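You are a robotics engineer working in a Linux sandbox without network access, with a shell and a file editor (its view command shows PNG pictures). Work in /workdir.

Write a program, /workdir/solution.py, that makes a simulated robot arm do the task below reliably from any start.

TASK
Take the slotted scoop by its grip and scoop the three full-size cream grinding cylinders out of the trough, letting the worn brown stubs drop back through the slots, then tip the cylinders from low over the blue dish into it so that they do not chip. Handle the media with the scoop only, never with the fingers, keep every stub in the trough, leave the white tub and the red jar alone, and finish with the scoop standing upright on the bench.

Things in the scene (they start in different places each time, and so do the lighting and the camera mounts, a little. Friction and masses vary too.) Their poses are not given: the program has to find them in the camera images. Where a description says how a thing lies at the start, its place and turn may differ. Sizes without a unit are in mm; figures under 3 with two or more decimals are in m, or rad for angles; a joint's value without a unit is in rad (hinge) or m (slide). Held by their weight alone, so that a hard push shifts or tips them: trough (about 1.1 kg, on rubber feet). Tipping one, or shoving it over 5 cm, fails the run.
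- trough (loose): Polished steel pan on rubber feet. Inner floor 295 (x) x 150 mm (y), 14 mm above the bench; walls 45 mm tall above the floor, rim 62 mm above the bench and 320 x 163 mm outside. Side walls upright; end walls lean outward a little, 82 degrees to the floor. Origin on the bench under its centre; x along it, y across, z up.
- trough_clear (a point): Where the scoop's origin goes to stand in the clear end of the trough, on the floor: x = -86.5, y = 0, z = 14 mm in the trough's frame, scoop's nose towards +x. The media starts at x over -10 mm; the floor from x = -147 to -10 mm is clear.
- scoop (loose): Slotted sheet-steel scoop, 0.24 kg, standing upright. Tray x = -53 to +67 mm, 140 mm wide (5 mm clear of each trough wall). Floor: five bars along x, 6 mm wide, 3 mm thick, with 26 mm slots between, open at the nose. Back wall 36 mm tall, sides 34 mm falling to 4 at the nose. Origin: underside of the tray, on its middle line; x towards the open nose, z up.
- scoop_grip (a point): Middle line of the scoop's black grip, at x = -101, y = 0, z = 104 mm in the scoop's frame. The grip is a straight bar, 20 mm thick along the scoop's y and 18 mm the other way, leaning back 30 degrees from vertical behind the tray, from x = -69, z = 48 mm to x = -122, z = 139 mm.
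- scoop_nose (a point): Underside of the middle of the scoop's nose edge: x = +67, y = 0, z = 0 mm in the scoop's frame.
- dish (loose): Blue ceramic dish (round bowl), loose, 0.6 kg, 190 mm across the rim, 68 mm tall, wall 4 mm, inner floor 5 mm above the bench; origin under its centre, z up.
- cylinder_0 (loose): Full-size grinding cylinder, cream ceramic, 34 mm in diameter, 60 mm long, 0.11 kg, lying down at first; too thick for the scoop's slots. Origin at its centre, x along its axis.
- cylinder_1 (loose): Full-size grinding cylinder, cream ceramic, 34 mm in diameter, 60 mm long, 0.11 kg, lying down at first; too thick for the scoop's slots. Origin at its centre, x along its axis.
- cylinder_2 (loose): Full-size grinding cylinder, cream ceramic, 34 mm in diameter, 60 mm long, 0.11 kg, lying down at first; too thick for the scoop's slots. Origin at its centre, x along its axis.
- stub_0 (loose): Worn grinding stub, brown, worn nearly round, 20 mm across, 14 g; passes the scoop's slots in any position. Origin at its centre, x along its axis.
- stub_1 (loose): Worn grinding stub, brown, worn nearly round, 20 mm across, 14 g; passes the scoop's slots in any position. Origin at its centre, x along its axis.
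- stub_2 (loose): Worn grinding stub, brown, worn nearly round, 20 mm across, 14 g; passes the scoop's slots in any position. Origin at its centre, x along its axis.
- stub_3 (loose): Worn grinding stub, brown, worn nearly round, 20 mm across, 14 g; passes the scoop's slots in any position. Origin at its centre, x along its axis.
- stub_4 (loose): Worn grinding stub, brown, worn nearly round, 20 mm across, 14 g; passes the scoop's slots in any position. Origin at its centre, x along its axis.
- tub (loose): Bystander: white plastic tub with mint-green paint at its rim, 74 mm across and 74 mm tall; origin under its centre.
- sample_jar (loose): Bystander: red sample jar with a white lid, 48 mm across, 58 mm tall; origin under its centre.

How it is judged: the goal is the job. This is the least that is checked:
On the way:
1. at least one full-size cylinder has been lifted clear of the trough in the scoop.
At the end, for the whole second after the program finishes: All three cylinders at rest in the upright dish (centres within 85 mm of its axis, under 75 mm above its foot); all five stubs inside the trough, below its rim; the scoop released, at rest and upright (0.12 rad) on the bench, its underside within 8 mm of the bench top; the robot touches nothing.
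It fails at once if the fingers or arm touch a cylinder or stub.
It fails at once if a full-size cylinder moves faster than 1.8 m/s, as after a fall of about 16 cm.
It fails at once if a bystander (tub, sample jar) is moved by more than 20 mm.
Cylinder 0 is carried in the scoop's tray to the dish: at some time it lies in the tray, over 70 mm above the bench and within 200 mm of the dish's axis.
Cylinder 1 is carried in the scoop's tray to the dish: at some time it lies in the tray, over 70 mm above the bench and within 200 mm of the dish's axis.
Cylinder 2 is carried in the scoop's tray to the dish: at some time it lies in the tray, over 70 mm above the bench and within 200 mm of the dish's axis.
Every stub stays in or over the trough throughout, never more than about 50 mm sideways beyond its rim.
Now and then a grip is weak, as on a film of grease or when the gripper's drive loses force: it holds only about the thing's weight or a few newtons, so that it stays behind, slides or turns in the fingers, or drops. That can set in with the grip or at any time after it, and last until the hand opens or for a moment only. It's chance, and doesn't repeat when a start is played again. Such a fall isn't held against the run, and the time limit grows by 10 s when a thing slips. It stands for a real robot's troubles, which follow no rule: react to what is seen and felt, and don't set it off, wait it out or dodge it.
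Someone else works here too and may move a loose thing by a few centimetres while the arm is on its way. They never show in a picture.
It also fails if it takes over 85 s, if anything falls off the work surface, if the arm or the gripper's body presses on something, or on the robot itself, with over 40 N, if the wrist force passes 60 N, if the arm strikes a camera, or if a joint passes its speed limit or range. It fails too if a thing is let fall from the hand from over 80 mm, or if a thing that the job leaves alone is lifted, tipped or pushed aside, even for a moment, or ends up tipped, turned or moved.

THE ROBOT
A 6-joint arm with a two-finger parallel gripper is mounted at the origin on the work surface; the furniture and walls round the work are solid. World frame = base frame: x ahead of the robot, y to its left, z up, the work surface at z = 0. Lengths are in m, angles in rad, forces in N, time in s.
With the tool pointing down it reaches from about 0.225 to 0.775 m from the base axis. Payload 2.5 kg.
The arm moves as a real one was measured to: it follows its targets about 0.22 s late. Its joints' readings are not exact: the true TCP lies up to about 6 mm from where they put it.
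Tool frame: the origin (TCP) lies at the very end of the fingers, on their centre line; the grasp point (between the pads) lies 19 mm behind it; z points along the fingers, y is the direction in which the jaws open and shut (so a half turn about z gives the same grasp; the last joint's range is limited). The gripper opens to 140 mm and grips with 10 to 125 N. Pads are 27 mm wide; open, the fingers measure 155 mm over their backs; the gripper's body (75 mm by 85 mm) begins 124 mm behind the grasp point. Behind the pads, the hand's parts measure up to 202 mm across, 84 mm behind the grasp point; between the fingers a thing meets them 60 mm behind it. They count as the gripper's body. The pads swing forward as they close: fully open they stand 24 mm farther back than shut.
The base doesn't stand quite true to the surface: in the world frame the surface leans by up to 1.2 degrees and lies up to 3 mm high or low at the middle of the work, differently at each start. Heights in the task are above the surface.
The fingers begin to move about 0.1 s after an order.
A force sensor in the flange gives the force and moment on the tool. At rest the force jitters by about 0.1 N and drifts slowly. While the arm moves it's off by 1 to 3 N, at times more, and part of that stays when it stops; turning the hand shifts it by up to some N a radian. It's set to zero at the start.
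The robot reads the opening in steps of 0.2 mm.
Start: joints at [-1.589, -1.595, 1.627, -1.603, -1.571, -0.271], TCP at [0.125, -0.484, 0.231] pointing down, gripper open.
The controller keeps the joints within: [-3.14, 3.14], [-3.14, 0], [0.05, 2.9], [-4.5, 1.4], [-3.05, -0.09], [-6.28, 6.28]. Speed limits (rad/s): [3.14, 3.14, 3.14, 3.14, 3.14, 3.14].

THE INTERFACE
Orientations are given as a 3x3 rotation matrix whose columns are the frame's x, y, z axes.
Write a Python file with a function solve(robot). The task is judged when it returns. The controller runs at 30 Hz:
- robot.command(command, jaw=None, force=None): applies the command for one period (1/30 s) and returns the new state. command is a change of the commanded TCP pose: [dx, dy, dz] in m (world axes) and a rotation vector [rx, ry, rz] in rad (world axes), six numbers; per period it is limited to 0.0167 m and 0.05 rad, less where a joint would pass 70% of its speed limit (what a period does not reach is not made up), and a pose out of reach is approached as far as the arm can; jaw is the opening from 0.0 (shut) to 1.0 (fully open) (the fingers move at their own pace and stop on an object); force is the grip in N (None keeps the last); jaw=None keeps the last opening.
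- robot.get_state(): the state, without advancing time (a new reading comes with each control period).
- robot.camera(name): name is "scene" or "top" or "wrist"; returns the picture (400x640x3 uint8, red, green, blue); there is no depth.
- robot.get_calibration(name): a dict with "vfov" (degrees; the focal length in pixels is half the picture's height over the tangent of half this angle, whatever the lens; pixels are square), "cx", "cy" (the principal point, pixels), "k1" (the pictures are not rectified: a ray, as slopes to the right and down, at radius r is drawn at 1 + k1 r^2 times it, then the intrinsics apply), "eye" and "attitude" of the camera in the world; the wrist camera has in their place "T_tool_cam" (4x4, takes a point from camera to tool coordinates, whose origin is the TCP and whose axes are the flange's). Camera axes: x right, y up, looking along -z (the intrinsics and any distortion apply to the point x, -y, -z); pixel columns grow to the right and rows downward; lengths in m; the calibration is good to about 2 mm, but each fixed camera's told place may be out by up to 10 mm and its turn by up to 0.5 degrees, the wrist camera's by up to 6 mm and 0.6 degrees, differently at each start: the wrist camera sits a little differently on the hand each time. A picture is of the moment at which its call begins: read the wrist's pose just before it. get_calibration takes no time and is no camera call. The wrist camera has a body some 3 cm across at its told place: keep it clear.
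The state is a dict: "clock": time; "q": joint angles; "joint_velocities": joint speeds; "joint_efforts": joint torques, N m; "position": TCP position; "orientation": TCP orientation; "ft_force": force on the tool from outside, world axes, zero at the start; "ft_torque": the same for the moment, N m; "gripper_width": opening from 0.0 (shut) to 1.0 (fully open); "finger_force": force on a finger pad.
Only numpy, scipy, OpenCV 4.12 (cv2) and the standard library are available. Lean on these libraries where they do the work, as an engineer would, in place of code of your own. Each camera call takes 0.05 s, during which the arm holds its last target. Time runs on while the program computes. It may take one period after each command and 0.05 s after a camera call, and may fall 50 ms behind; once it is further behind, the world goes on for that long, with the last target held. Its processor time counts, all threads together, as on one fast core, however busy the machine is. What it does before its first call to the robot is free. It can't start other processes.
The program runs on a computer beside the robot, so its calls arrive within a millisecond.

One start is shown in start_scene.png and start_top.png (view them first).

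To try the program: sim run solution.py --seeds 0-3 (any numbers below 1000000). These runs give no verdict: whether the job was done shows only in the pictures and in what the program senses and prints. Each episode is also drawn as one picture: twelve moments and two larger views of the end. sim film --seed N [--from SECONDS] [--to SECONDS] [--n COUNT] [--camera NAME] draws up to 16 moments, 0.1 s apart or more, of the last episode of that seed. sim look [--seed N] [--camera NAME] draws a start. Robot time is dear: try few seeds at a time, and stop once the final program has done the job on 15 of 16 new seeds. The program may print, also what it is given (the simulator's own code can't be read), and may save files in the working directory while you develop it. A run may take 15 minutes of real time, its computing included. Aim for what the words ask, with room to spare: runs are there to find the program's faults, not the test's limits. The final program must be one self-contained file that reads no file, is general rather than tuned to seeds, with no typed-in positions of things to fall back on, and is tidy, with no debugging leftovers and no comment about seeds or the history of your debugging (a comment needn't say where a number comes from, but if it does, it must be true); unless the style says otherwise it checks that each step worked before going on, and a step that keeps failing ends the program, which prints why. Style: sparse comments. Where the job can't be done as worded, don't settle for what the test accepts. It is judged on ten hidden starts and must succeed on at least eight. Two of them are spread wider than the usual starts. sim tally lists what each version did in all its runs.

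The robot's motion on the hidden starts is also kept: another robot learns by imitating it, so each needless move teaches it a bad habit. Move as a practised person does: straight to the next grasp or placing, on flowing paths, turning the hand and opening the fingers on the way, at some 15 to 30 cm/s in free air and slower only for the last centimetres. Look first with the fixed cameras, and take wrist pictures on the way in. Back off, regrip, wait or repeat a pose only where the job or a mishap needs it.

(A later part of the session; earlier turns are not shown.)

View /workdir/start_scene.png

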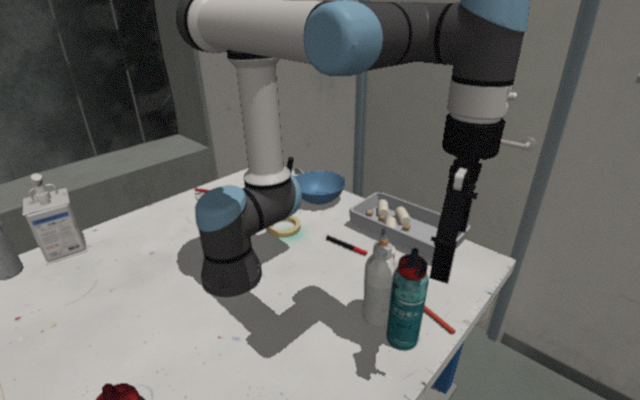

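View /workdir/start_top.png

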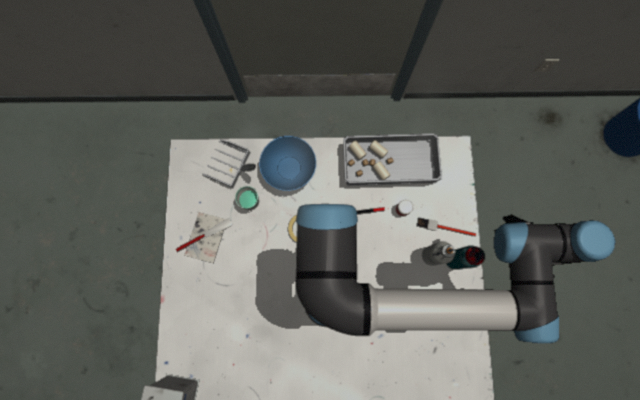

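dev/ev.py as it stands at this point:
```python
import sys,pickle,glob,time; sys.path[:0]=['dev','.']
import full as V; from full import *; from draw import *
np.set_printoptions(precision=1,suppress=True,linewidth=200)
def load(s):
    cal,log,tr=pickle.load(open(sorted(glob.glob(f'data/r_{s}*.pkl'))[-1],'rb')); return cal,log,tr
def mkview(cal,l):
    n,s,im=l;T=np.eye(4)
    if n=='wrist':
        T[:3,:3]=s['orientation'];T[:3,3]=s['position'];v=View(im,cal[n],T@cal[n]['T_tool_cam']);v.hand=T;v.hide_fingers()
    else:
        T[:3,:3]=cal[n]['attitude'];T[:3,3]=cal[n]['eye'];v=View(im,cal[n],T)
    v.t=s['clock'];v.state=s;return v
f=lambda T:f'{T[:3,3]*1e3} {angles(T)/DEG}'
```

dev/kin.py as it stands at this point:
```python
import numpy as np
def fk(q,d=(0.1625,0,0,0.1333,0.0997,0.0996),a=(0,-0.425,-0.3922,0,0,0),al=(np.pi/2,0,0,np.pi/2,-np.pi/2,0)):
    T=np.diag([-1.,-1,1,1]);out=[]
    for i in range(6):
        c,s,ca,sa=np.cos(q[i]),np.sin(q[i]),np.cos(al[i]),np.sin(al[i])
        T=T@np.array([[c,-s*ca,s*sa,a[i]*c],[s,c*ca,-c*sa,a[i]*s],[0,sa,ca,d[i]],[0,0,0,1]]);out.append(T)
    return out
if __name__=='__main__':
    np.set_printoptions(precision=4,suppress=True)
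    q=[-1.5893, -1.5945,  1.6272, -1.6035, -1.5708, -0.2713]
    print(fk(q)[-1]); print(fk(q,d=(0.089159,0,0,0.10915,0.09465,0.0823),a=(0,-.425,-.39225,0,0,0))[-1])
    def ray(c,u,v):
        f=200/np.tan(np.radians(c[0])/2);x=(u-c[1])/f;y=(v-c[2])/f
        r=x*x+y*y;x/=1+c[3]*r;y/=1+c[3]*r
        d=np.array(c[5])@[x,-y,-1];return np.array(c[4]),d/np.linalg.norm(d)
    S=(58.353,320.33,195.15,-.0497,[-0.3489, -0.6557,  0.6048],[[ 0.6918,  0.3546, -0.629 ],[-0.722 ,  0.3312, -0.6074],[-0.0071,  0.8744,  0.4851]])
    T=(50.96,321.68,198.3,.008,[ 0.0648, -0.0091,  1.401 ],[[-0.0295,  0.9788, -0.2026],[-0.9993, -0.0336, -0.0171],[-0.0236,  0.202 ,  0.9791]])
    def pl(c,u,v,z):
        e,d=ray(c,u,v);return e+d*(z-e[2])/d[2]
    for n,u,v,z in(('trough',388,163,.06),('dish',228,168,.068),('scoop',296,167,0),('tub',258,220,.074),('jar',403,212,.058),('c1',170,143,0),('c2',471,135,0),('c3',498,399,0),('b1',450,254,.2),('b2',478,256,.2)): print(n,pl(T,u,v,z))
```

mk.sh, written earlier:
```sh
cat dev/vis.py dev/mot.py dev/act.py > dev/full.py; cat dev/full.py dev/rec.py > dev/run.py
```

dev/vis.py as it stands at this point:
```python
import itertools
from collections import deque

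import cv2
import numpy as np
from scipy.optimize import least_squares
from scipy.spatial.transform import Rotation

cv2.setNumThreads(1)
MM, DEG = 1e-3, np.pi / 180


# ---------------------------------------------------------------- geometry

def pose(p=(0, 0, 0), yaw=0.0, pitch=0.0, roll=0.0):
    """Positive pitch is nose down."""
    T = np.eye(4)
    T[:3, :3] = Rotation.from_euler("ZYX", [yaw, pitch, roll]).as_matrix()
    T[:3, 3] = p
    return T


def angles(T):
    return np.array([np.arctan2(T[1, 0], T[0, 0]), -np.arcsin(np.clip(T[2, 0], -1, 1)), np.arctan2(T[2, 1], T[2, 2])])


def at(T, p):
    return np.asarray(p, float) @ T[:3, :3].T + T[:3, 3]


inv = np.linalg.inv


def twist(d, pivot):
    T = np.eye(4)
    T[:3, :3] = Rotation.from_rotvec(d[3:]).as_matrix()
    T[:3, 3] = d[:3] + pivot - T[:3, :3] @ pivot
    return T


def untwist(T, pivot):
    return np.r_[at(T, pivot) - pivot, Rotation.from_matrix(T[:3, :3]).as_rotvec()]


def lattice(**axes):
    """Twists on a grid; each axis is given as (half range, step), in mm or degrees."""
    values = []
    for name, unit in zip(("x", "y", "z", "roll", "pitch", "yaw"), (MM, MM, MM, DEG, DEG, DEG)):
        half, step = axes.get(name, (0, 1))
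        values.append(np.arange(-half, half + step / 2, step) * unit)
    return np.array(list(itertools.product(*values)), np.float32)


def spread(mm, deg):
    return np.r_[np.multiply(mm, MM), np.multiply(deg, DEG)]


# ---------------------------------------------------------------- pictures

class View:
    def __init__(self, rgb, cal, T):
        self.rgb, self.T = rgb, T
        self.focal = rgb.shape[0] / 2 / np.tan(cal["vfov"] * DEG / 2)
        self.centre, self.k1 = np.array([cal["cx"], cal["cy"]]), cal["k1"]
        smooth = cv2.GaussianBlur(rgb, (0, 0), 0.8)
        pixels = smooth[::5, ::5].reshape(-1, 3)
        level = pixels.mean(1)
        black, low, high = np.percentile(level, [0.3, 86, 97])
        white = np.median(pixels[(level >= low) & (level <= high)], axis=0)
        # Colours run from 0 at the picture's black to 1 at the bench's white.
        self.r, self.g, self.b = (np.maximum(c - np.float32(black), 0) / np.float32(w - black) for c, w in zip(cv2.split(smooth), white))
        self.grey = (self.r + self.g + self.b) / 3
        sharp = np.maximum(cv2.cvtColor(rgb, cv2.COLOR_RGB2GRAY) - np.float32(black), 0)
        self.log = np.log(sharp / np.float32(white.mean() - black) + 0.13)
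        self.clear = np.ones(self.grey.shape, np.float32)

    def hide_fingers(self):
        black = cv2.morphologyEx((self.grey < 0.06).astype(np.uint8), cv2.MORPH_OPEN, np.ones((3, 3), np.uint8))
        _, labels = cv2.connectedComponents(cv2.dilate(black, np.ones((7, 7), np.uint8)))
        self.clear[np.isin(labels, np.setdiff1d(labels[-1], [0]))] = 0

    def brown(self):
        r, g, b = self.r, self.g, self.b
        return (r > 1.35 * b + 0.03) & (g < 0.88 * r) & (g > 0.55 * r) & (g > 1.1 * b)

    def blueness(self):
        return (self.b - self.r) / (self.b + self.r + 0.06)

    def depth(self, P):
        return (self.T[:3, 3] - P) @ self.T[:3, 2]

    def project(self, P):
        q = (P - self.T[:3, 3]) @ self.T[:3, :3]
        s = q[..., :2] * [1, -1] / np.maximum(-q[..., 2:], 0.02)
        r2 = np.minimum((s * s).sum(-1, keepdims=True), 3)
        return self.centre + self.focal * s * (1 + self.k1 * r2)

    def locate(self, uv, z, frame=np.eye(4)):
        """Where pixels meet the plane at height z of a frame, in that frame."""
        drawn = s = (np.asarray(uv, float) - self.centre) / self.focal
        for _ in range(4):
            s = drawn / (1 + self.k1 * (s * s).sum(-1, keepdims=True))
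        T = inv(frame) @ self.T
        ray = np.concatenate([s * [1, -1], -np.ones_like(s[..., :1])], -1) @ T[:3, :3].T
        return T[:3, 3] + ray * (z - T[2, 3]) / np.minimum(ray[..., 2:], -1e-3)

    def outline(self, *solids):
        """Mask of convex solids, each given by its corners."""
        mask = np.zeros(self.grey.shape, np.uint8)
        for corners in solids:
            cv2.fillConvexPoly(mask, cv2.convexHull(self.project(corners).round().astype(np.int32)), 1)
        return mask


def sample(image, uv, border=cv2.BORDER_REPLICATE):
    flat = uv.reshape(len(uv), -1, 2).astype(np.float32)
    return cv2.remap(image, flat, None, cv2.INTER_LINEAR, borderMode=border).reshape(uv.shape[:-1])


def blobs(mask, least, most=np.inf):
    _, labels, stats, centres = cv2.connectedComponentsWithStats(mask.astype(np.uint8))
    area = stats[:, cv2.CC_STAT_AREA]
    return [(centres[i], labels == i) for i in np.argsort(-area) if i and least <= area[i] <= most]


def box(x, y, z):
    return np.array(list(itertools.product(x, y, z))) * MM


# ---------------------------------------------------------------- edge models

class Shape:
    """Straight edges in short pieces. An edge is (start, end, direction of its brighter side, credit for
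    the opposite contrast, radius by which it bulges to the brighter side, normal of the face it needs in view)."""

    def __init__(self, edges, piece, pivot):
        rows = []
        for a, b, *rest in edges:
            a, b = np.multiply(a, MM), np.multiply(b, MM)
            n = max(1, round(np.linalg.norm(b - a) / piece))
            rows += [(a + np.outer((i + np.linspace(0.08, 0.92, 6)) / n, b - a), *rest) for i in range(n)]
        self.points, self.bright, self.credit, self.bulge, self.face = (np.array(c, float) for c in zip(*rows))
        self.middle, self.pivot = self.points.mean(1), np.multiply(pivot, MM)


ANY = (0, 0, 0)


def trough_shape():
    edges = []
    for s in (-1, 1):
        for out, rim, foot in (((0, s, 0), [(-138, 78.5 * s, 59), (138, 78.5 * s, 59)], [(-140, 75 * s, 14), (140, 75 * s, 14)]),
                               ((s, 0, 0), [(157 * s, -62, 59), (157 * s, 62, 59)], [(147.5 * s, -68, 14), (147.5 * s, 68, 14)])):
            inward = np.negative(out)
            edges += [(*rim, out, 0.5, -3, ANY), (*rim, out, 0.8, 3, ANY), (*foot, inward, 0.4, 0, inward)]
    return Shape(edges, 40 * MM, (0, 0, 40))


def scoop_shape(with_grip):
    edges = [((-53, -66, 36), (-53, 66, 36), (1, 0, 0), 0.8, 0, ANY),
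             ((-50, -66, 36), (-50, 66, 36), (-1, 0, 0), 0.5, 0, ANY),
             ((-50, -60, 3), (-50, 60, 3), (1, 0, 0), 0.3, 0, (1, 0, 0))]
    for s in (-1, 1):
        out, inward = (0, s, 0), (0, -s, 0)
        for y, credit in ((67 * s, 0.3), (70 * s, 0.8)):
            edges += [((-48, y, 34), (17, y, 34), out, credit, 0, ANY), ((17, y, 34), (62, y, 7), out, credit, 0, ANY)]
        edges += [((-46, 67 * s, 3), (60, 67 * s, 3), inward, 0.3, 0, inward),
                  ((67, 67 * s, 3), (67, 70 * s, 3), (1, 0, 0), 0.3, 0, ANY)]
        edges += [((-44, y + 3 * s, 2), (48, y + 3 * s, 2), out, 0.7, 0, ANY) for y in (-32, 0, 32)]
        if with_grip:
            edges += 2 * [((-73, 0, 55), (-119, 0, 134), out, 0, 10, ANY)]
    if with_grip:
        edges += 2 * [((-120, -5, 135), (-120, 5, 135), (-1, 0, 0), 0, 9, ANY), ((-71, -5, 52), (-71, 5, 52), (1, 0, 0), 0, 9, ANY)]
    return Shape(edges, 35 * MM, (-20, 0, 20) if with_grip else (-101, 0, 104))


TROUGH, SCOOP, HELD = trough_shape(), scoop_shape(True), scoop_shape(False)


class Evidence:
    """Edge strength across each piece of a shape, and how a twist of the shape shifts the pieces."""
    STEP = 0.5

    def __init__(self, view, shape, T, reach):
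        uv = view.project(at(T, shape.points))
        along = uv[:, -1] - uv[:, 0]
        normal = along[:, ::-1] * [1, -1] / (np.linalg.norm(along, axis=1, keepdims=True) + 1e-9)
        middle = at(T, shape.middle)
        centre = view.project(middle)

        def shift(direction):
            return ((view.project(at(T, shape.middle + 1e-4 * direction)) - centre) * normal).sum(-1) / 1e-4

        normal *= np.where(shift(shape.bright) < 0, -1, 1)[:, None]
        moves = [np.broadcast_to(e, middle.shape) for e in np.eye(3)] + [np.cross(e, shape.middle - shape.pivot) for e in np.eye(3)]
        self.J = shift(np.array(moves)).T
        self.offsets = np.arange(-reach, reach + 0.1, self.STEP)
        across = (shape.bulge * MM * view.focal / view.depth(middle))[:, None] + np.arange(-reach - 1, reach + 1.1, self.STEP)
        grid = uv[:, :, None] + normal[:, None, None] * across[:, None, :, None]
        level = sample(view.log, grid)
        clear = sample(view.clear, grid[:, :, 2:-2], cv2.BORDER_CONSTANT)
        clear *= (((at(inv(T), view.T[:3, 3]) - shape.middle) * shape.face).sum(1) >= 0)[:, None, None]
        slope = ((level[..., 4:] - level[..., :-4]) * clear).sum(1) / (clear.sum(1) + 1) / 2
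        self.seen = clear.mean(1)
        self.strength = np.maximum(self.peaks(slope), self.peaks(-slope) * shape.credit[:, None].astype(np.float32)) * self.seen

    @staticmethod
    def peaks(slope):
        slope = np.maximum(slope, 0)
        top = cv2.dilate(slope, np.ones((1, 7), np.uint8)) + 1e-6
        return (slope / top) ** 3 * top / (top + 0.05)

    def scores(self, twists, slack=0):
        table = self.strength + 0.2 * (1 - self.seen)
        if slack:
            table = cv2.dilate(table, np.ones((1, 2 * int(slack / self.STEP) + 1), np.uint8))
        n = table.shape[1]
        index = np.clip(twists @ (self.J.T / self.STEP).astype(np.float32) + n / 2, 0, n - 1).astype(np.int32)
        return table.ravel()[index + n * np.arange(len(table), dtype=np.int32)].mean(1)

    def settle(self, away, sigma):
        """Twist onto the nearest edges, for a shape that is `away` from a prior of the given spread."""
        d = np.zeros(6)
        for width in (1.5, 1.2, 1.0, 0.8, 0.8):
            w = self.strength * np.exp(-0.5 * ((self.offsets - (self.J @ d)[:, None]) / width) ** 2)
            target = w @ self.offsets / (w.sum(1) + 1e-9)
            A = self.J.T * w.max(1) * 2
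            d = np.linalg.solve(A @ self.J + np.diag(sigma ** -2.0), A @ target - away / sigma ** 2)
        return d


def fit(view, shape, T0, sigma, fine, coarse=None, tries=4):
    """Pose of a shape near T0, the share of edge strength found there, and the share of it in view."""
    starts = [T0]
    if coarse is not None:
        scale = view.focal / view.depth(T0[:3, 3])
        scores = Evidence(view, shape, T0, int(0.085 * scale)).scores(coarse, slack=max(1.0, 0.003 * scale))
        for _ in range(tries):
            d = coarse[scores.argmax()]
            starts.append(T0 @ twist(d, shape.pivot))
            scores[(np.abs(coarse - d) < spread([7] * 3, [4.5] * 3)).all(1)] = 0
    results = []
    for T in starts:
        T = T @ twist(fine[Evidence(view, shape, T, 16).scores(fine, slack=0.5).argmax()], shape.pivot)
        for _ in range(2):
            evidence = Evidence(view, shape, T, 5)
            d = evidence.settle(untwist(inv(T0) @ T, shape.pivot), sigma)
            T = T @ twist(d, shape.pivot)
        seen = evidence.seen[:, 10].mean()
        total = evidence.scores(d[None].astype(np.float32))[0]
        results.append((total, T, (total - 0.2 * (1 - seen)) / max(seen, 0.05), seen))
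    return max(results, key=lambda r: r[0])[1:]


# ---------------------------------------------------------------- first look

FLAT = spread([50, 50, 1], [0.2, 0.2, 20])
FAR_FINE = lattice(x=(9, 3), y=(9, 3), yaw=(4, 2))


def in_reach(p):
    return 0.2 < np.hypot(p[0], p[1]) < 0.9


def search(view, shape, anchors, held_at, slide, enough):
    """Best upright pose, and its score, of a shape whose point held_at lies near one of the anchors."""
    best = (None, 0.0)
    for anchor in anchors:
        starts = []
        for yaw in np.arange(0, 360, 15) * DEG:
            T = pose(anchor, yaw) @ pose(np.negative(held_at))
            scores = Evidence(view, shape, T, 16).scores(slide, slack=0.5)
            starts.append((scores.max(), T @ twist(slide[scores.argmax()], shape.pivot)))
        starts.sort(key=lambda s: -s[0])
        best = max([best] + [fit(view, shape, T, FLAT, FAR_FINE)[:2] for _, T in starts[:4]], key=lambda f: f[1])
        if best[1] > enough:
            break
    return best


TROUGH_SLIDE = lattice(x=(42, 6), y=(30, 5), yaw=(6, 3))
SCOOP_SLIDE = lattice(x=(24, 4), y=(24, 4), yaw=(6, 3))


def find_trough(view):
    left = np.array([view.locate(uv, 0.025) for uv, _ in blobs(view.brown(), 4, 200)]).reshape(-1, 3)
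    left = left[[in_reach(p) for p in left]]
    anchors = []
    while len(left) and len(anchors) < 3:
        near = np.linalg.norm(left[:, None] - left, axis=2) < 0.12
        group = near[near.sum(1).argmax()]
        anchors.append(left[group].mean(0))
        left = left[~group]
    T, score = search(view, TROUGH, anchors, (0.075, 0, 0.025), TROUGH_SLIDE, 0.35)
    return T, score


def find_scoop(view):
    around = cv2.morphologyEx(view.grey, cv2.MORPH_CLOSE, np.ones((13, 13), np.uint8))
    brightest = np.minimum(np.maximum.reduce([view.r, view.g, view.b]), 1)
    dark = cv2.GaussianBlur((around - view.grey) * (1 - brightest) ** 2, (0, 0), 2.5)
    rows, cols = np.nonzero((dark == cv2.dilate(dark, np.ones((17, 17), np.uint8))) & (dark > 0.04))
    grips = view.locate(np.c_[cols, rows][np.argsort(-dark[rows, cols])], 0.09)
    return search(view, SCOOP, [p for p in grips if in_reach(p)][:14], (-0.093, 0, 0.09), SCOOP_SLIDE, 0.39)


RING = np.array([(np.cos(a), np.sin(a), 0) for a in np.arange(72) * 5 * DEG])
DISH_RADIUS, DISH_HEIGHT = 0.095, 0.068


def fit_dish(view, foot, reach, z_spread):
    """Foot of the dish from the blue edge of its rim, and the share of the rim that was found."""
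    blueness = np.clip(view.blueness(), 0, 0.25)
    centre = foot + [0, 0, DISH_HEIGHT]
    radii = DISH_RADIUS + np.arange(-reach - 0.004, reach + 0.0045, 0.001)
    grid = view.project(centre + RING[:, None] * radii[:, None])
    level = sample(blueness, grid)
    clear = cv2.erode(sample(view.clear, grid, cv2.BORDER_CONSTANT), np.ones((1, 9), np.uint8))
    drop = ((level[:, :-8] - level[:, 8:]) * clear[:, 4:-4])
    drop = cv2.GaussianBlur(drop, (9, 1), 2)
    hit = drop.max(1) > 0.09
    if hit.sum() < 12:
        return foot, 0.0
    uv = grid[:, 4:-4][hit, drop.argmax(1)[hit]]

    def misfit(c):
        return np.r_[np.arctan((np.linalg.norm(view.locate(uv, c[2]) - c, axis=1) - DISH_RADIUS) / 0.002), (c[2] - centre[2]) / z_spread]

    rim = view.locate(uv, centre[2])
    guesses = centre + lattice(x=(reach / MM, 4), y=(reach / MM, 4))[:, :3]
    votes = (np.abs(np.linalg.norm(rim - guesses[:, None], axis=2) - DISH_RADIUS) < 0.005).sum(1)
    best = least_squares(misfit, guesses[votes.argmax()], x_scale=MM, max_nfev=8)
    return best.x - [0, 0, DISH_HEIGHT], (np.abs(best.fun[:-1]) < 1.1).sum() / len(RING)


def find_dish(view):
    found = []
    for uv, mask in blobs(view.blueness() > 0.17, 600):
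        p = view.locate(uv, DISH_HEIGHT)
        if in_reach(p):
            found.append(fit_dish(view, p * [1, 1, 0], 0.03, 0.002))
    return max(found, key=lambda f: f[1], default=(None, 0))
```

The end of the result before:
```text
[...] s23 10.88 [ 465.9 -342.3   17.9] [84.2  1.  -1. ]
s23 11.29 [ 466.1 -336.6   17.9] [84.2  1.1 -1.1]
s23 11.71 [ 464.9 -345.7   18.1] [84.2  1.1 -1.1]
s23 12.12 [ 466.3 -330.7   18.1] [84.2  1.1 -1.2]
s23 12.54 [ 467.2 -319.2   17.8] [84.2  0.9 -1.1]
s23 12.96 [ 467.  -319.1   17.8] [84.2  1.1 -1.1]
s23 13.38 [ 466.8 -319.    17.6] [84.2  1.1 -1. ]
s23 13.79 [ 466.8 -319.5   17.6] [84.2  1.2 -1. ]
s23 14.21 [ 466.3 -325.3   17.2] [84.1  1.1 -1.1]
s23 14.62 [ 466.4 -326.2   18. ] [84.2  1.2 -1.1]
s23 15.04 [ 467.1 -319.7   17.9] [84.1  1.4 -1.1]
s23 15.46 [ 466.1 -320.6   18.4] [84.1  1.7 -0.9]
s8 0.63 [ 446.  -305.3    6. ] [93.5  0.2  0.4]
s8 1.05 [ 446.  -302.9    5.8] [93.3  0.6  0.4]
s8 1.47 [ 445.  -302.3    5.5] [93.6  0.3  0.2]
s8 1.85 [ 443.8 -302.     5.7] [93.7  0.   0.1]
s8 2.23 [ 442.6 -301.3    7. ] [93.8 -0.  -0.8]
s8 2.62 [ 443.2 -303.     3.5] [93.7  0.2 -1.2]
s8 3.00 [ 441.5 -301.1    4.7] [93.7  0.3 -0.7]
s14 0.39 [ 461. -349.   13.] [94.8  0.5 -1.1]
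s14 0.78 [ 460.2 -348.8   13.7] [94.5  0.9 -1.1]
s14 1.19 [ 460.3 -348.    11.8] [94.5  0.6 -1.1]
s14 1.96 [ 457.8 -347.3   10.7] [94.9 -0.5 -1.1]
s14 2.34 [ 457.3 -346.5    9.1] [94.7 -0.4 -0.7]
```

```bash
cd /workdir; python3 - <<'E'
s=open('dev/vis.py').read()
a=s.index('def trough_shape'); b=s.index('def scoop_shape')
s=s[:a]+'''def trough_shape():
    rims, edges = [], []
    for s in (-1, 1):
        rims += [((-140, 78 * s, 59.5), (140, 78 * s, 59.5), (0, s, 0))] + 2 * [((157 * s, -64, 59.5), (157 * s, 64, 59.5), (s, 0, 0))]
        rims += [((157 * s, 66 * t, 59.5), (145 * s, 78 * t, 59.5), (s, t, 0)) for t in (-1, 1)]
        edges += [((-140, 75 * s, 14), (140, 75 * s, 14), (0, -s, 0), 0.4, 0, (0, -s, 0)),
                  ((147.5 * s, -68, 14), (147.5 * s, 68, 14), (-s, 0, 0), 0.6, 0, (-s, 0, 0))]
    edges += [(*rim, credit, bulge, ANY) for rim in rims for credit, bulge in ((0.5, -3), (0.8, 2.7))]
    return Shape(edges, 45 * MM, (0, 0, 40))


'''+s[b:]
s=s.replace("return (slope / top) ** 3 * top / (top + 0.05)","return (slope / top) ** 3 * top / (top + SAT)").replace("ANY = (0, 0, 0)","ANY = (0, 0, 0)\nSAT = 0.05")
a=s.index('    def scores'); b=s.index('    def settle')
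s=s[:a]+'''    def scores(self, twists, slack=0):
        """Mean strength of the pieces in view, for each twist."""
        strength = self.strength
        if slack:
            strength = cv2.dilate(strength, np.ones((1, 2 * int(slack / self.STEP) + 1), np.uint8))
        pieces, n = strength.shape
        index = np.clip(twists @ (self.J.T / self.STEP).astype(np.float32) + n / 2, 0, n - 1).astype(np.int32)
        index += n * np.arange(pieces, dtype=np.int32)
        return strength.ravel()[index].sum(1) / (self.seen.ravel()[index].sum(1) + 0.05 * pieces)

'''+s[b:]
a=s.index('def fit('); b=s.index('# ---------------------------------------------------------------- first look')
s=s[:a]+'''def fit(view, shape, T0, sigma, fine, coarse=None, margin=0.0):
    """Pose of a shape near T0, its score, and the share of it in view.
    A pose from the coarse lattice has to beat the one at T0 by the margin."""
    def refine(T):
        T = T @ twist(fine[Evidence(view, shape, T, 14).scores(fine, slack=0.5).argmax()], shape.pivot)
        for _ in range(2):
            evidence = Evidence(view, shape, T, 5)
            d = evidence.settle(untwist(inv(T0) @ T, shape.pivot), sigma)
            T = T @ twist(d, shape.pivot)
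        return T, evidence.scores(d[None].astype(np.float32))[0], evidence.seen[:, 10].mean()

    best = refine(T0)
    if coarse is None:
        return best
    scale = view.focal / view.depth(T0[:3, 3])
    scores = Evidence(view, shape, T0, int(np.clip(0.085 * scale, 20, 110))).scores(coarse, slack=max(1.0, 0.0025 * scale))
    to_beat = best[1] + margin
    for _ in range(3):
        d = coarse[scores.argmax()]
        scores[(np.abs(coarse - d) < spread([7] * 3, [4.5] * 3)).all(1)] = 0
        other = refine(T0 @ twist(d, shape.pivot))
        if other[1] > to_beat:
            best, to_beat = other, other[1]
    return best


'''+s[b:]
s=s.replace("np.linspace(0.08, 0.92, 6)","np.linspace(0.06, 0.94, 8)")
open('dev/vis.py','w').write(s)
E
sh mk.sh; cat > dev/t6.py <<'E'
from ev import *
import re
rng=np.random.default_rng(0)
runs={}
for s,tr0 in (('s2_',(458,-208,0,84.2,-.6,-.9)),('s20',(451,-248.5,13,95.4,.3,-.6)),('s23',(467,-319.3,17.5,84.2,1,-1)),('s8',(446,-304,5.4,93.4,0,-.5)),('s14',(463,-349,10,94.6,.3,-.4))):
    cal,log,tr=load(s);Tt=pose(np.array(tr0[:3])*MM,*np.array(tr0[3:])*DEG)
    tg=[x[1]['clock'] for x in tr if x[1]['finger_force']>60][0]
    txt=open(glob.glob(f'data/r_{s}*.txt')[0]).read()
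    H=np.array([np.array(m.split(),float) for m in re.findall(r'held \[([^\]]*)\]',txt)])[:18]
    held=inv(GRASP)@twist(np.median(H,0)*spread([1]*3,[1]*3),GRIP)
    vs=[]
    for l in log[1:]:
        if l[0]!='wrist': continue
        v=mkview(cal,l)
        if v.t>tg+9.5: break
        if v.t>tg and s!='s23': v.clear[cv2.dilate(v.outline(*scoop_solids(v.hand@held)),np.ones((3,3),np.uint8))>0]=0
        v.first=v.t<tg
        if fit(v,TROUGH,Tt,NEAR,FINE)[2]>.3: vs.append(v)
    runs[s]=(Tt,vs,find_trough(mkview(cal,log[0]))[0])
WIDE=lattice(x=(24,6),y=(24,6),z=(20,4),yaw=(4,2))
F2=lattice(x=(4.5,1.5),y=(4.5,1.5),z=(3,3),yaw=(1.5,.75))
for sat in (.05,.025):
  V.SAT=sat;print('SAT',sat)
  for s,(Tt,vs,Ttop) in runs.items():
    out=[]
    for v in vs:
        T,sc,seen=fit(v,TROUGH,Tt,spread([50,50,3],[.7,.7,20]),F2)
        if v.first:
            U=fit(v,TROUGH,Ttop,spread([50,50,15],[1,1,20]),F2,WIDE);e=np.abs(untwist(inv(T)@U[0],np.zeros(3))[:3]).max()/MM
            out.append('F%.1f:%.2f/%.2f e%.0f(%.2f)'%(v.t,sc,seen,e,U[1]));continue
        ok=0
        for k in range(4):
            a=rng.uniform(0,6.3);P=T@pose(np.r_[np.cos(a),np.sin(a),0]*rng.uniform(.015,.04),rng.uniform(-.1,.1))
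            U=fit(v,TROUGH,P,spread([50,50,3],[.7,.7,20]),F2,COARSE,.03);ok+=np.abs(untwist(inv(T)@U[0],np.zeros(3))[:3]).max()<.003
        U=fit(v,TROUGH,T,spread([50,50,3],[.7,.7,20]),F2,COARSE,.03);stay=np.abs(untwist(inv(T)@U[0],np.zeros(3))[:3]).max()<.003
        out.append('%.1f:%.2f/%.2f %d%s'%(v.t,sc,seen,ok,'' if stay else 'JUMP'))
    print(s,' | '.join(out))
E
export OMP_NUM_THREADS=1 OPENBLAS_NUM_THREADS=1; time python3 dev/t6.py
```

```text
SAT 0.05
s2_ F2.7:0.58/0.96 e0(0.58) | F3.0:0.63/0.85 e0(0.63) | F3.4:0.60/0.70 e0(0.60) | F3.8:0.64/0.52 e0(0.64) | F4.6:0.57/0.30 e1(0.57) | 6.9:0.54/0.31 3 | 7.3:0.60/0.47 4 | 8.2:0.60/0.39 4 | 8.5:0.53/0.38 4 | 9.8:0.51/0.44 3 | 11.8:0.51/0.44 3 | 12.2:0.51/0.44 3 | 12.6:0.51/0.47 4 | 12.9:0.54/0.48 4 | 13.3:0.56/0.47 2JUMP | 13.7:0.63/0.41 4 | 14.0:0.60/0.43 0JUMP | 14.4:0.61/0.47 2 | 14.8:0.56/0.67 2
s20 F0.6:0.48/0.64 e2(0.47) | F1.0:0.52/0.70 e2(0.53) | F1.4:0.51/0.88 e0(0.51) | F1.8:0.48/0.70 e0(0.48) | F2.2:0.42/0.81 e0(0.42) | F2.6:0.47/1.00 e0(0.46) | F2.9:0.45/0.87 e0(0.45) | F3.2:0.45/0.60 e0(0.44) | F3.5:0.43/0.37 e1(0.43) | 4.4:0.40/0.31 4 | 4.8:0.37/0.34 3 | 5.2:0.36/0.43 0 | 5.6:0.45/0.36 3 | 6.0:0.36/0.61 1 | 6.4:0.36/0.78 4 | 6.8:0.40/0.42 4 | 7.1:0.41/0.40 4 | 7.4:0.44/0.36 2 | 7.7:0.38/0.38 2 | 8.7:0.41/0.45 3 | 9.1:0.38/0.45 4 | 9.5:0.37/0.49 4 | 9.9:0.41/0.53 4 | 10.3:0.36/0.58 1 | 10.7:0.35/0.64 1JUMP | 11.2:0.42/0.78 4 | 11.6:0.39/0.74 3 | 12.0:0.41/0.70 4 | 12.4:0.36/0.66 1 | 12.8:0.35/0.64 4 | 13.2:0.33/0.53 4 | 13.7:0.38/0.50 3
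s23 F0.4:0.50/0.53 e0(0.49) | F0.9:0.44/0.67 e2(0.48) | F1.3:0.48/0.74 e0(0.49) | F1.7:0.40/0.58 e1(0.39) | F2.0:0.37/0.75 e0(0.36) | F2.4:0.43/1.00 e0(0.44) | F2.8:0.51/0.75 e0(0.49) | F3.1:0.49/0.34 e1(0.46) | 6.0:0.51/0.41 4 | 6.4:0.50/0.68 4 | 6.7:0.52/0.78 4 | 7.1:0.52/0.67 4 | 7.5:0.51/0.60 4 | 7.8:0.51/0.58 4 | 8.1:0.54/0.58 4 | 9.6:0.54/0.53 4 | 10.0:0.54/0.52 4 | 10.5:0.56/0.54 4 | 10.9:0.55/0.54 0 | 11.3:0.55/0.50 0JUMP | 11.7:0.59/0.48 0 | 12.1:0.60/0.49 0 | 12.5:0.60/0.52 2 | 13.0:0.48/0.72 0JUMP | 13.4:0.48/0.71 2JUMP | 13.8:0.47/0.71 0JUMP
s8 F0.6:0.53/0.59 e0(0.56) | F1.1:0.55/0.65 e1(0.55) | F1.5:0.52/0.77 e0(0.52) | F1.9:0.46/0.59 e0(0.46) | F2.2:0.44/0.76 e0(0.44) | F2.6:0.47/0.96 e2(0.48) | F3.0:0.50/0.72 e0(0.51) | 8.0:0.53/0.45 4 | 8.4:0.55/0.55 4 | 8.8:0.51/0.41 4 | 9.1:0.51/0.40 4 | 9.4:0.53/0.42 4 | 9.8:0.50/0.40 4 | 10.8:0.58/0.46 4 | 11.3:0.56/0.46 4 | 11.7:0.55/0.48 4 | 12.1:0.56/0.46 4 | 12.5:0.56/0.41 0 | 12.9:0.57/0.48 3 | 13.3:0.51/0.66 2 | 13.7:0.54/0.65 4 | 14.2:0.52/0.62 4 | 14.6:0.50/0.61 4
s14 F0.4:0.57/0.59 e1(0.57) | F0.8:0.57/0.87 e0(0.58) | F1.2:0.53/0.55 e2(0.53) | F1.6:0.53/0.49 e0(0.53) | F2.0:0.56/0.88 e7(0.45) | F2.3:0.56/0.94 e0(0.56) | F2.7:0.42/0.64 e1(0.42) | 7.3:0.27/0.36 1JUMP | 7.7:0.46/0.54 4 | 8.1:0.47/0.68 4 | 8.4:0.45/0.49 4 | 8.8:0.45/0.39 4 | 9.1:0.47/0.39 4 | 9.4:0.47/0.38 4 | 10.3:0.47/0.46 4 | 10.7:0.45/0.46 4 | 11.1:0.48/0.49 4 | 11.5:0.48/0.53 4 | 11.9:0.41/0.58 0 | 12.4:0.44/0.60 4 | 12.8:0.48/0.74 4 | 13.2:0.46/0.79 4 | 13.6:0.45/0.78 4 | 14.0:0.45/0.76 4
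SAT 0.025
s2_ F2.7:0.65/0.96 e0(0.65) | F3.0:0.71/0.85 e0(0.71) | F3.4:0.69/0.70 e0(0.69) | F3.8:0.73/0.52 e0(0.73) | F4.6:0.66/0.30 e1(0.65) | 6.9:0.60/0.31 4 | 7.3:0.69/0.47 4 | 8.2:0.68/0.39 4 | 8.5:0.60/0.38 2 | 9.8:0.58/0.44 4 | 11.8:0.58/0.44 3 | 12.2:0.58/0.44 3 | 12.6:0.58/0.47 4 | 12.9:0.60/0.48 4 | 13.3:0.62/0.47 0JUMP | 13.7:0.70/0.41 4 | 14.0:0.67/0.41 1 | 14.4:0.69/0.47 1 | 14.8:0.64/0.67 4
s20 F0.6:0.56/0.64 e4(0.51) | F1.0:0.60/0.70 e2(0.60) | F1.4:0.59/0.88 e0(0.60) | F1.8:0.56/0.70 e0(0.56) | F2.2:0.49/0.81 e0(0.49) | F2.6:0.55/1.00 e0(0.55) | F2.9:0.53/0.87 e0(0.53) | F3.2:0.52/0.60 e0(0.51) | F3.5:0.50/0.37 e1(0.50) | 4.4:0.46/0.31 4 | 4.8:0.43/0.34 0 | 5.2:0.42/0.43 0JUMP | 5.6:0.51/0.36 4 | 6.0:0.44/0.61 0 | 6.4:0.43/0.78 4 | 6.8:0.47/0.43 4 | 7.1:0.49/0.40 4 | 7.4:0.53/0.36 2 | 7.7:0.45/0.38 3 | 8.7:0.50/0.45 4 | 9.1:0.48/0.45 3 | 9.5:0.45/0.49 3 | 9.9:0.50/0.53 4 | 10.3:0.46/0.58 1 | 10.7:0.43/0.64 0JUMP | 11.2:0.51/0.78 4 | 11.6:0.47/0.74 1 | 12.0:0.50/0.70 4 | 12.4:0.43/0.66 2 | 12.8:0.44/0.64 3 | 13.2:0.41/0.53 3 | 13.7:0.46/0.50 2
s23 F0.4:0.58/0.53 e0(0.57) | F0.9:0.51/0.67 e2(0.55) | F1.3:0.56/0.74 e0(0.56) | F1.7:0.47/0.58 e1(0.45) | F2.0:0.43/0.75 e0(0.42) | F2.4:0.49/1.00 e0(0.48) | F2.8:0.58/0.75 e0(0.56) | F3.1:0.56/0.34 e1(0.53) | 6.0:0.59/0.41 4 | 6.4:0.58/0.68 4 | 6.7:0.60/0.78 4 | 7.1:0.60/0.67 4 | 7.5:0.59/0.60 4 | 7.8:0.60/0.58 4 | 8.1:0.63/0.58 4 | 9.6:0.64/0.53 4 | 10.0:0.63/0.52 4 | 10.5:0.65/0.54 4 | 10.9:0.64/0.54 1 | 11.3:0.64/0.49 0JUMP | 11.7:0.68/0.48 1 | 12.1:0.69/0.49 0 | 12.5:0.68/0.52 3 | 13.0:0.56/0.72 0JUMP | 13.4:0.55/0.71 1JUMP | 13.8:0.53/0.71 1JUMP
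s8 F0.6:0.57/0.59 e0(0.61) | F1.1:0.61/0.65 e1(0.61) | F1.5:0.57/0.77 e0(0.57) | F1.9:0.51/0.59 e0(0.51) | F2.2:0.50/0.76 e0(0.51) | F2.6:0.53/0.96 e2(0.55) | F3.0:0.56/0.72 e1(0.57) | 8.0:0.59/0.45 4 | 8.4:0.62/0.55 4 | 8.8:0.56/0.41 4 | 9.1:0.57/0.40 4 | 9.4:0.60/0.42 4 | 9.8:0.58/0.40 4 | 10.8:0.66/0.46 4 | 11.3:0.64/0.46 4 | 11.7:0.62/0.48 4 | 12.1:0.64/0.46 3 | 12.5:0.63/0.41 0 | 12.9:0.64/0.48 4 | 13.3:0.58/0.66 1 | 13.7:0.61/0.65 4 | 14.2:0.59/0.62 4 | 14.6:0.56/0.61 3
s14 F0.4:0.64/0.59 e1(0.65) | F0.8:0.65/0.87 e0(0.65) | F1.2:0.61/0.55 e1(0.61) | F1.6:0.62/0.49 e0(0.62) | F2.0:0.64/0.88 e7(0.52) | F2.3:0.64/0.94 e0(0.64) | F2.7:0.50/0.64 e1(0.49) | 7.3:0.32/0.36 4 | 7.7:0.55/0.54 4 | 8.1:0.55/0.68 4 | 8.4:0.54/0.49 4 | 8.8:0.54/0.39 4 | 9.1:0.56/0.40 4 | 9.4:0.58/0.38 4 | 10.3:0.59/0.46 4 | 10.7:0.56/0.46 4 | 11.1:0.58/0.49 4 | 11.5:0.58/0.53 4 | 11.9:0.49/0.58 0 | 12.4:0.54/0.60 4 | 12.8:0.58/0.74 4 | 13.2:0.56/0.79 4 | 13.6:0.55/0.78 4 | 14.0:0.55/0.76 4

real	1m8.955s
user	1m4.948s
sys	0m3.967s
```

```bash
cd /workdir; cat > dev/t7.py <<'E'
from ev import *
rows=[]
for s,ts in (('s2_',(7.3,16.9,17.6,18.4,23.2,23.6)),('s20',(6.4,12.8,13.2,14.1,18.4,18.8)),('s8',(8.4,14.6,15,15.8,19.4,20.6)),('s14',(8.06,14.4,14.9,15.7,19.3,20.1))):
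    cal,log,tr=load(s);a=[];b=[]
    for t in ts:
        v=mkview(cal,min(log[1:-1],key=lambda l:abs(l[1]['clock']-t)))
        y=((v.r+v.g)/2-v.b)/((v.r+v.g)/2+v.b+.05)
        m=cv2.applyColorMap(np.clip((y+.05)/.3*255,0,255).astype(np.uint8),cv2.COLORMAP_JET);m[v.brown()]=(255,255,255)
        a.append(v.rgb[:230,170:430,::-1]);b.append(m[:230,170:430])
    rows+=[np.hstack(a),np.hstack(b)]
cv2.imwrite('m.png',np.vstack(rows))
E
python3 dev/t7.py
```

View /workdir/m.png

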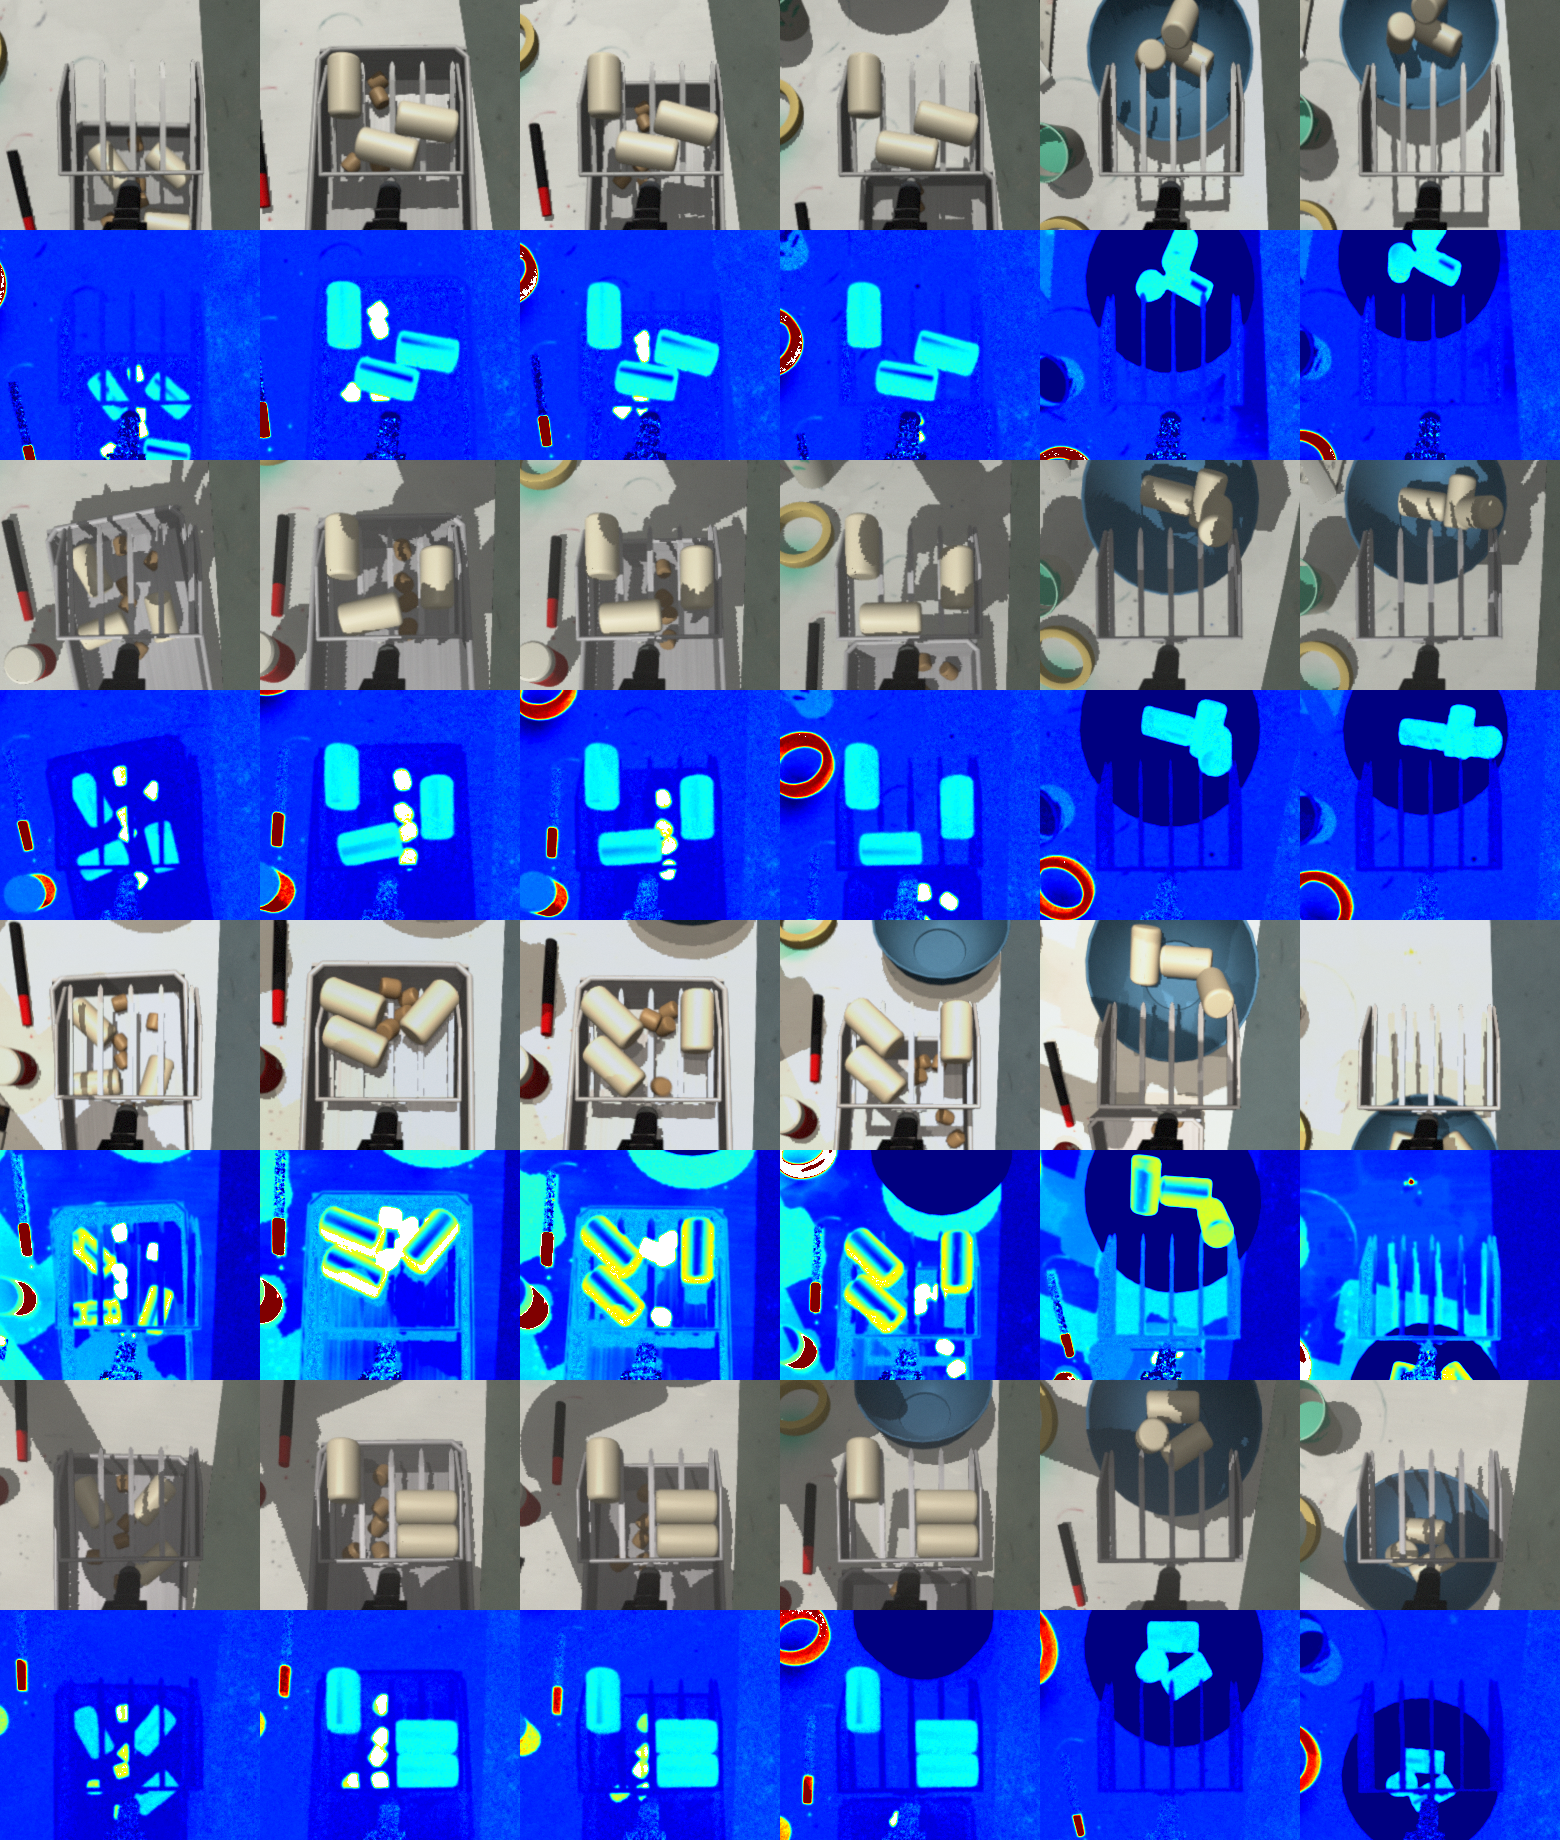

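```bash
cd /workdir; cat > dev/t8.py <<'E'
from ev import *
import re
from kin import fk
TIP=Shape([((-71,-5,52),(-71,5,52),(1,0,0),0,9,ANY)],.03,(0,0,0))
for s in ('s2_','s20','s8','s14','s23'):
    cal,log,tr=load(s);txt=open(glob.glob(f'data/r_{s}*.txt')[0]).read()
    H=np.array([np.array(m.split(),float) for m in re.findall(r'held \[([^\]]*)\]',txt)])[:18]
    held=inv(GRASP)@twist(np.median(H[:1] if s=='s23' else H,0)*spread([1]*3,[1]*3),GRIP);o=[]
    for l in log[1:]:
        if l[0]!='wrist' or l[1]['gripper_width']>.2: continue
        v=mkview(cal,l);v.clear[:]=1;e=Evidence(v,TIP,v.hand@held,14);o.append('%.1f/%.2f'%(e.offsets[e.strength[0].argmax()],e.strength.max()))
    print(s,' '.join(o[::2]))
FL=pose((0,0,.2438),-np.pi/2)
def ik(T):
    q0=[np.arctan2(T[1,3],T[0,3])-.25,-1.3,1.5,-1.7,-1.57,-1.7]
    r=least_squares(lambda q:untwist(inv(T)@fk(q)[-1]@FL,np.zeros(3)),q0);return r.x,np.abs(r.fun).max()
np.set_printoptions(precision=2)
for x,y,yaw in((.45,-.35,90),(.49,-.38,95),(.51,-.41,100),(.51,-.41,80)):
    T=placed(pose((x,y,.01),yaw*DEG),NOSE,(-.0195,0,.095),DIP)@GRASP;print('trough',x,y,*ik(T))
for x,y in((.45,.45),(.50,.48),(.52,.52),(.36,0)):
  for pitch in(40,55):
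    T=placed(pose((x,y,.0),90*DEG),NOSE,(-.04,0,.075),pitch*DEG)@GRASP;print('dish',x,y,pitch,*ik(T))
E
python3 dev/t8.py
```

```text
s2_ -2.5/0.83 8.5/0.84 8.5/0.84 8.5/0.84 -2.5/0.85 -2.5/0.86 -2.5/0.85 -2.5/0.84 -1.5/0.84 -2.5/0.84 8.5/0.83 8.5/0.82 8.5/0.82 8.5/0.82 8.5/0.82 -3.5/0.84 -4.5/0.86 -3.5/0.83 -4.5/0.86 7.5/0.83 7.5/0.83
s20 5.0/0.79 14.0/0.77 5.0/0.76 4.5/0.77 5.0/0.74 6.0/0.73 5.0/0.77 4.5/0.78 4.5/0.79 4.0/0.79 -1.0/0.82 -1.5/0.78 -1.0/0.77 4.0/0.78 4.0/0.78 13.0/0.77 3.0/0.78 3.0/0.78 2.0/0.76 2.0/0.77
s8 -1.5/0.85 -1.5/0.83 -2.0/0.83 -1.5/0.84 -1.5/0.84 -1.5/0.84 -1.5/0.82 -1.5/0.84 -1.5/0.84 -2.5/0.86 -1.5/0.83 -3.5/0.84 -9.5/0.83 -8.5/0.84 -9.0/0.84 -3.5/0.79 -9.5/0.83 -9.5/0.82 -10.5/0.86 -10.5/0.86 -10.5/0.86
s14 4.5/0.74 4.5/0.73 4.0/0.73 4.5/0.71 4.5/0.71 4.5/0.73 4.5/0.76 4.5/0.74 4.5/0.73 4.5/0.73 4.0/0.73 3.5/0.77 4.0/0.73 4.0/0.77 3.5/0.70 3.5/0.70 12.5/0.73 3.0/0.74 3.0/0.71 3.0/0.67 3.5/0.71
s23 12.5/0.82 12.5/0.81 -13.5/0.82 12.5/0.21 3.0/0.75 -5.5/0.79 -14.0/0.78 -3.5/0.07 -6.0/0.07 4.0/0.10 -12.5/0.49 0.5/0.52 -14.0/0.42 -14.0/0.79 4.5/0.16 -14.0/0.04 -5.0/0.06 -7.0/0.06 -9.0/0.05 6.5/0.05 3.0/0.05 -5.0/0.55 6.0/0.81
trough 0.45 -0.35 [-1.09 -1.01  0.94 -1.39 -1.51 -2.66] 2.566691122351487e-11
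trough 0.49 -0.38 [-1.04 -0.81  0.6  -1.25 -1.52 -2.7 ] 1.7244820884900122e-13
trough 0.51 -0.41 [-1.01 -0.49 -0.   -0.97 -1.53 -2.76] 0.002710441646648888
trough 0.51 -0.41 [-1.1  -0.82  0.62 -1.28 -1.5  -2.5 ] 5.767563807925667e-14
dish 0.45 0.45 40 [ 0.65 -1.13  1.05 -1.16 -1.98 -0.85] 3.0901846637121366e-09
dish 0.45 0.45 55 [ 0.78 -0.79  0.55 -0.72 -2.1  -0.62] 1.5679343934316137e-10
dish 0.5 0.48 40 [ 0.64 -0.96  0.8  -1.07 -1.98 -0.86] 5.1999456386164236e-15
dish 0.5 0.48 55 [ 0.76 -0.5   0.   -0.48 -2.11 -0.65] 0.012673699096691138
dish 0.52 0.52 40 [ 0.67 -0.79  0.51 -0.94 -1.97 -0.83] 1.359348744678357e-10
dish 0.52 0.52 55 [ 0.77 -0.47 -0.   -0.51 -2.11 -0.64] 0.04354240709385551
dish 0.36 0 40 [-0.21 -1.93  2.   -1.76 -2.08 -1.81] 9.692655246177796e-10
dish 0.36 0 55 [ 0.12 -1.83  1.98 -1.6  -2.35 -1.4 ] 1.4900568989860048e-14
```

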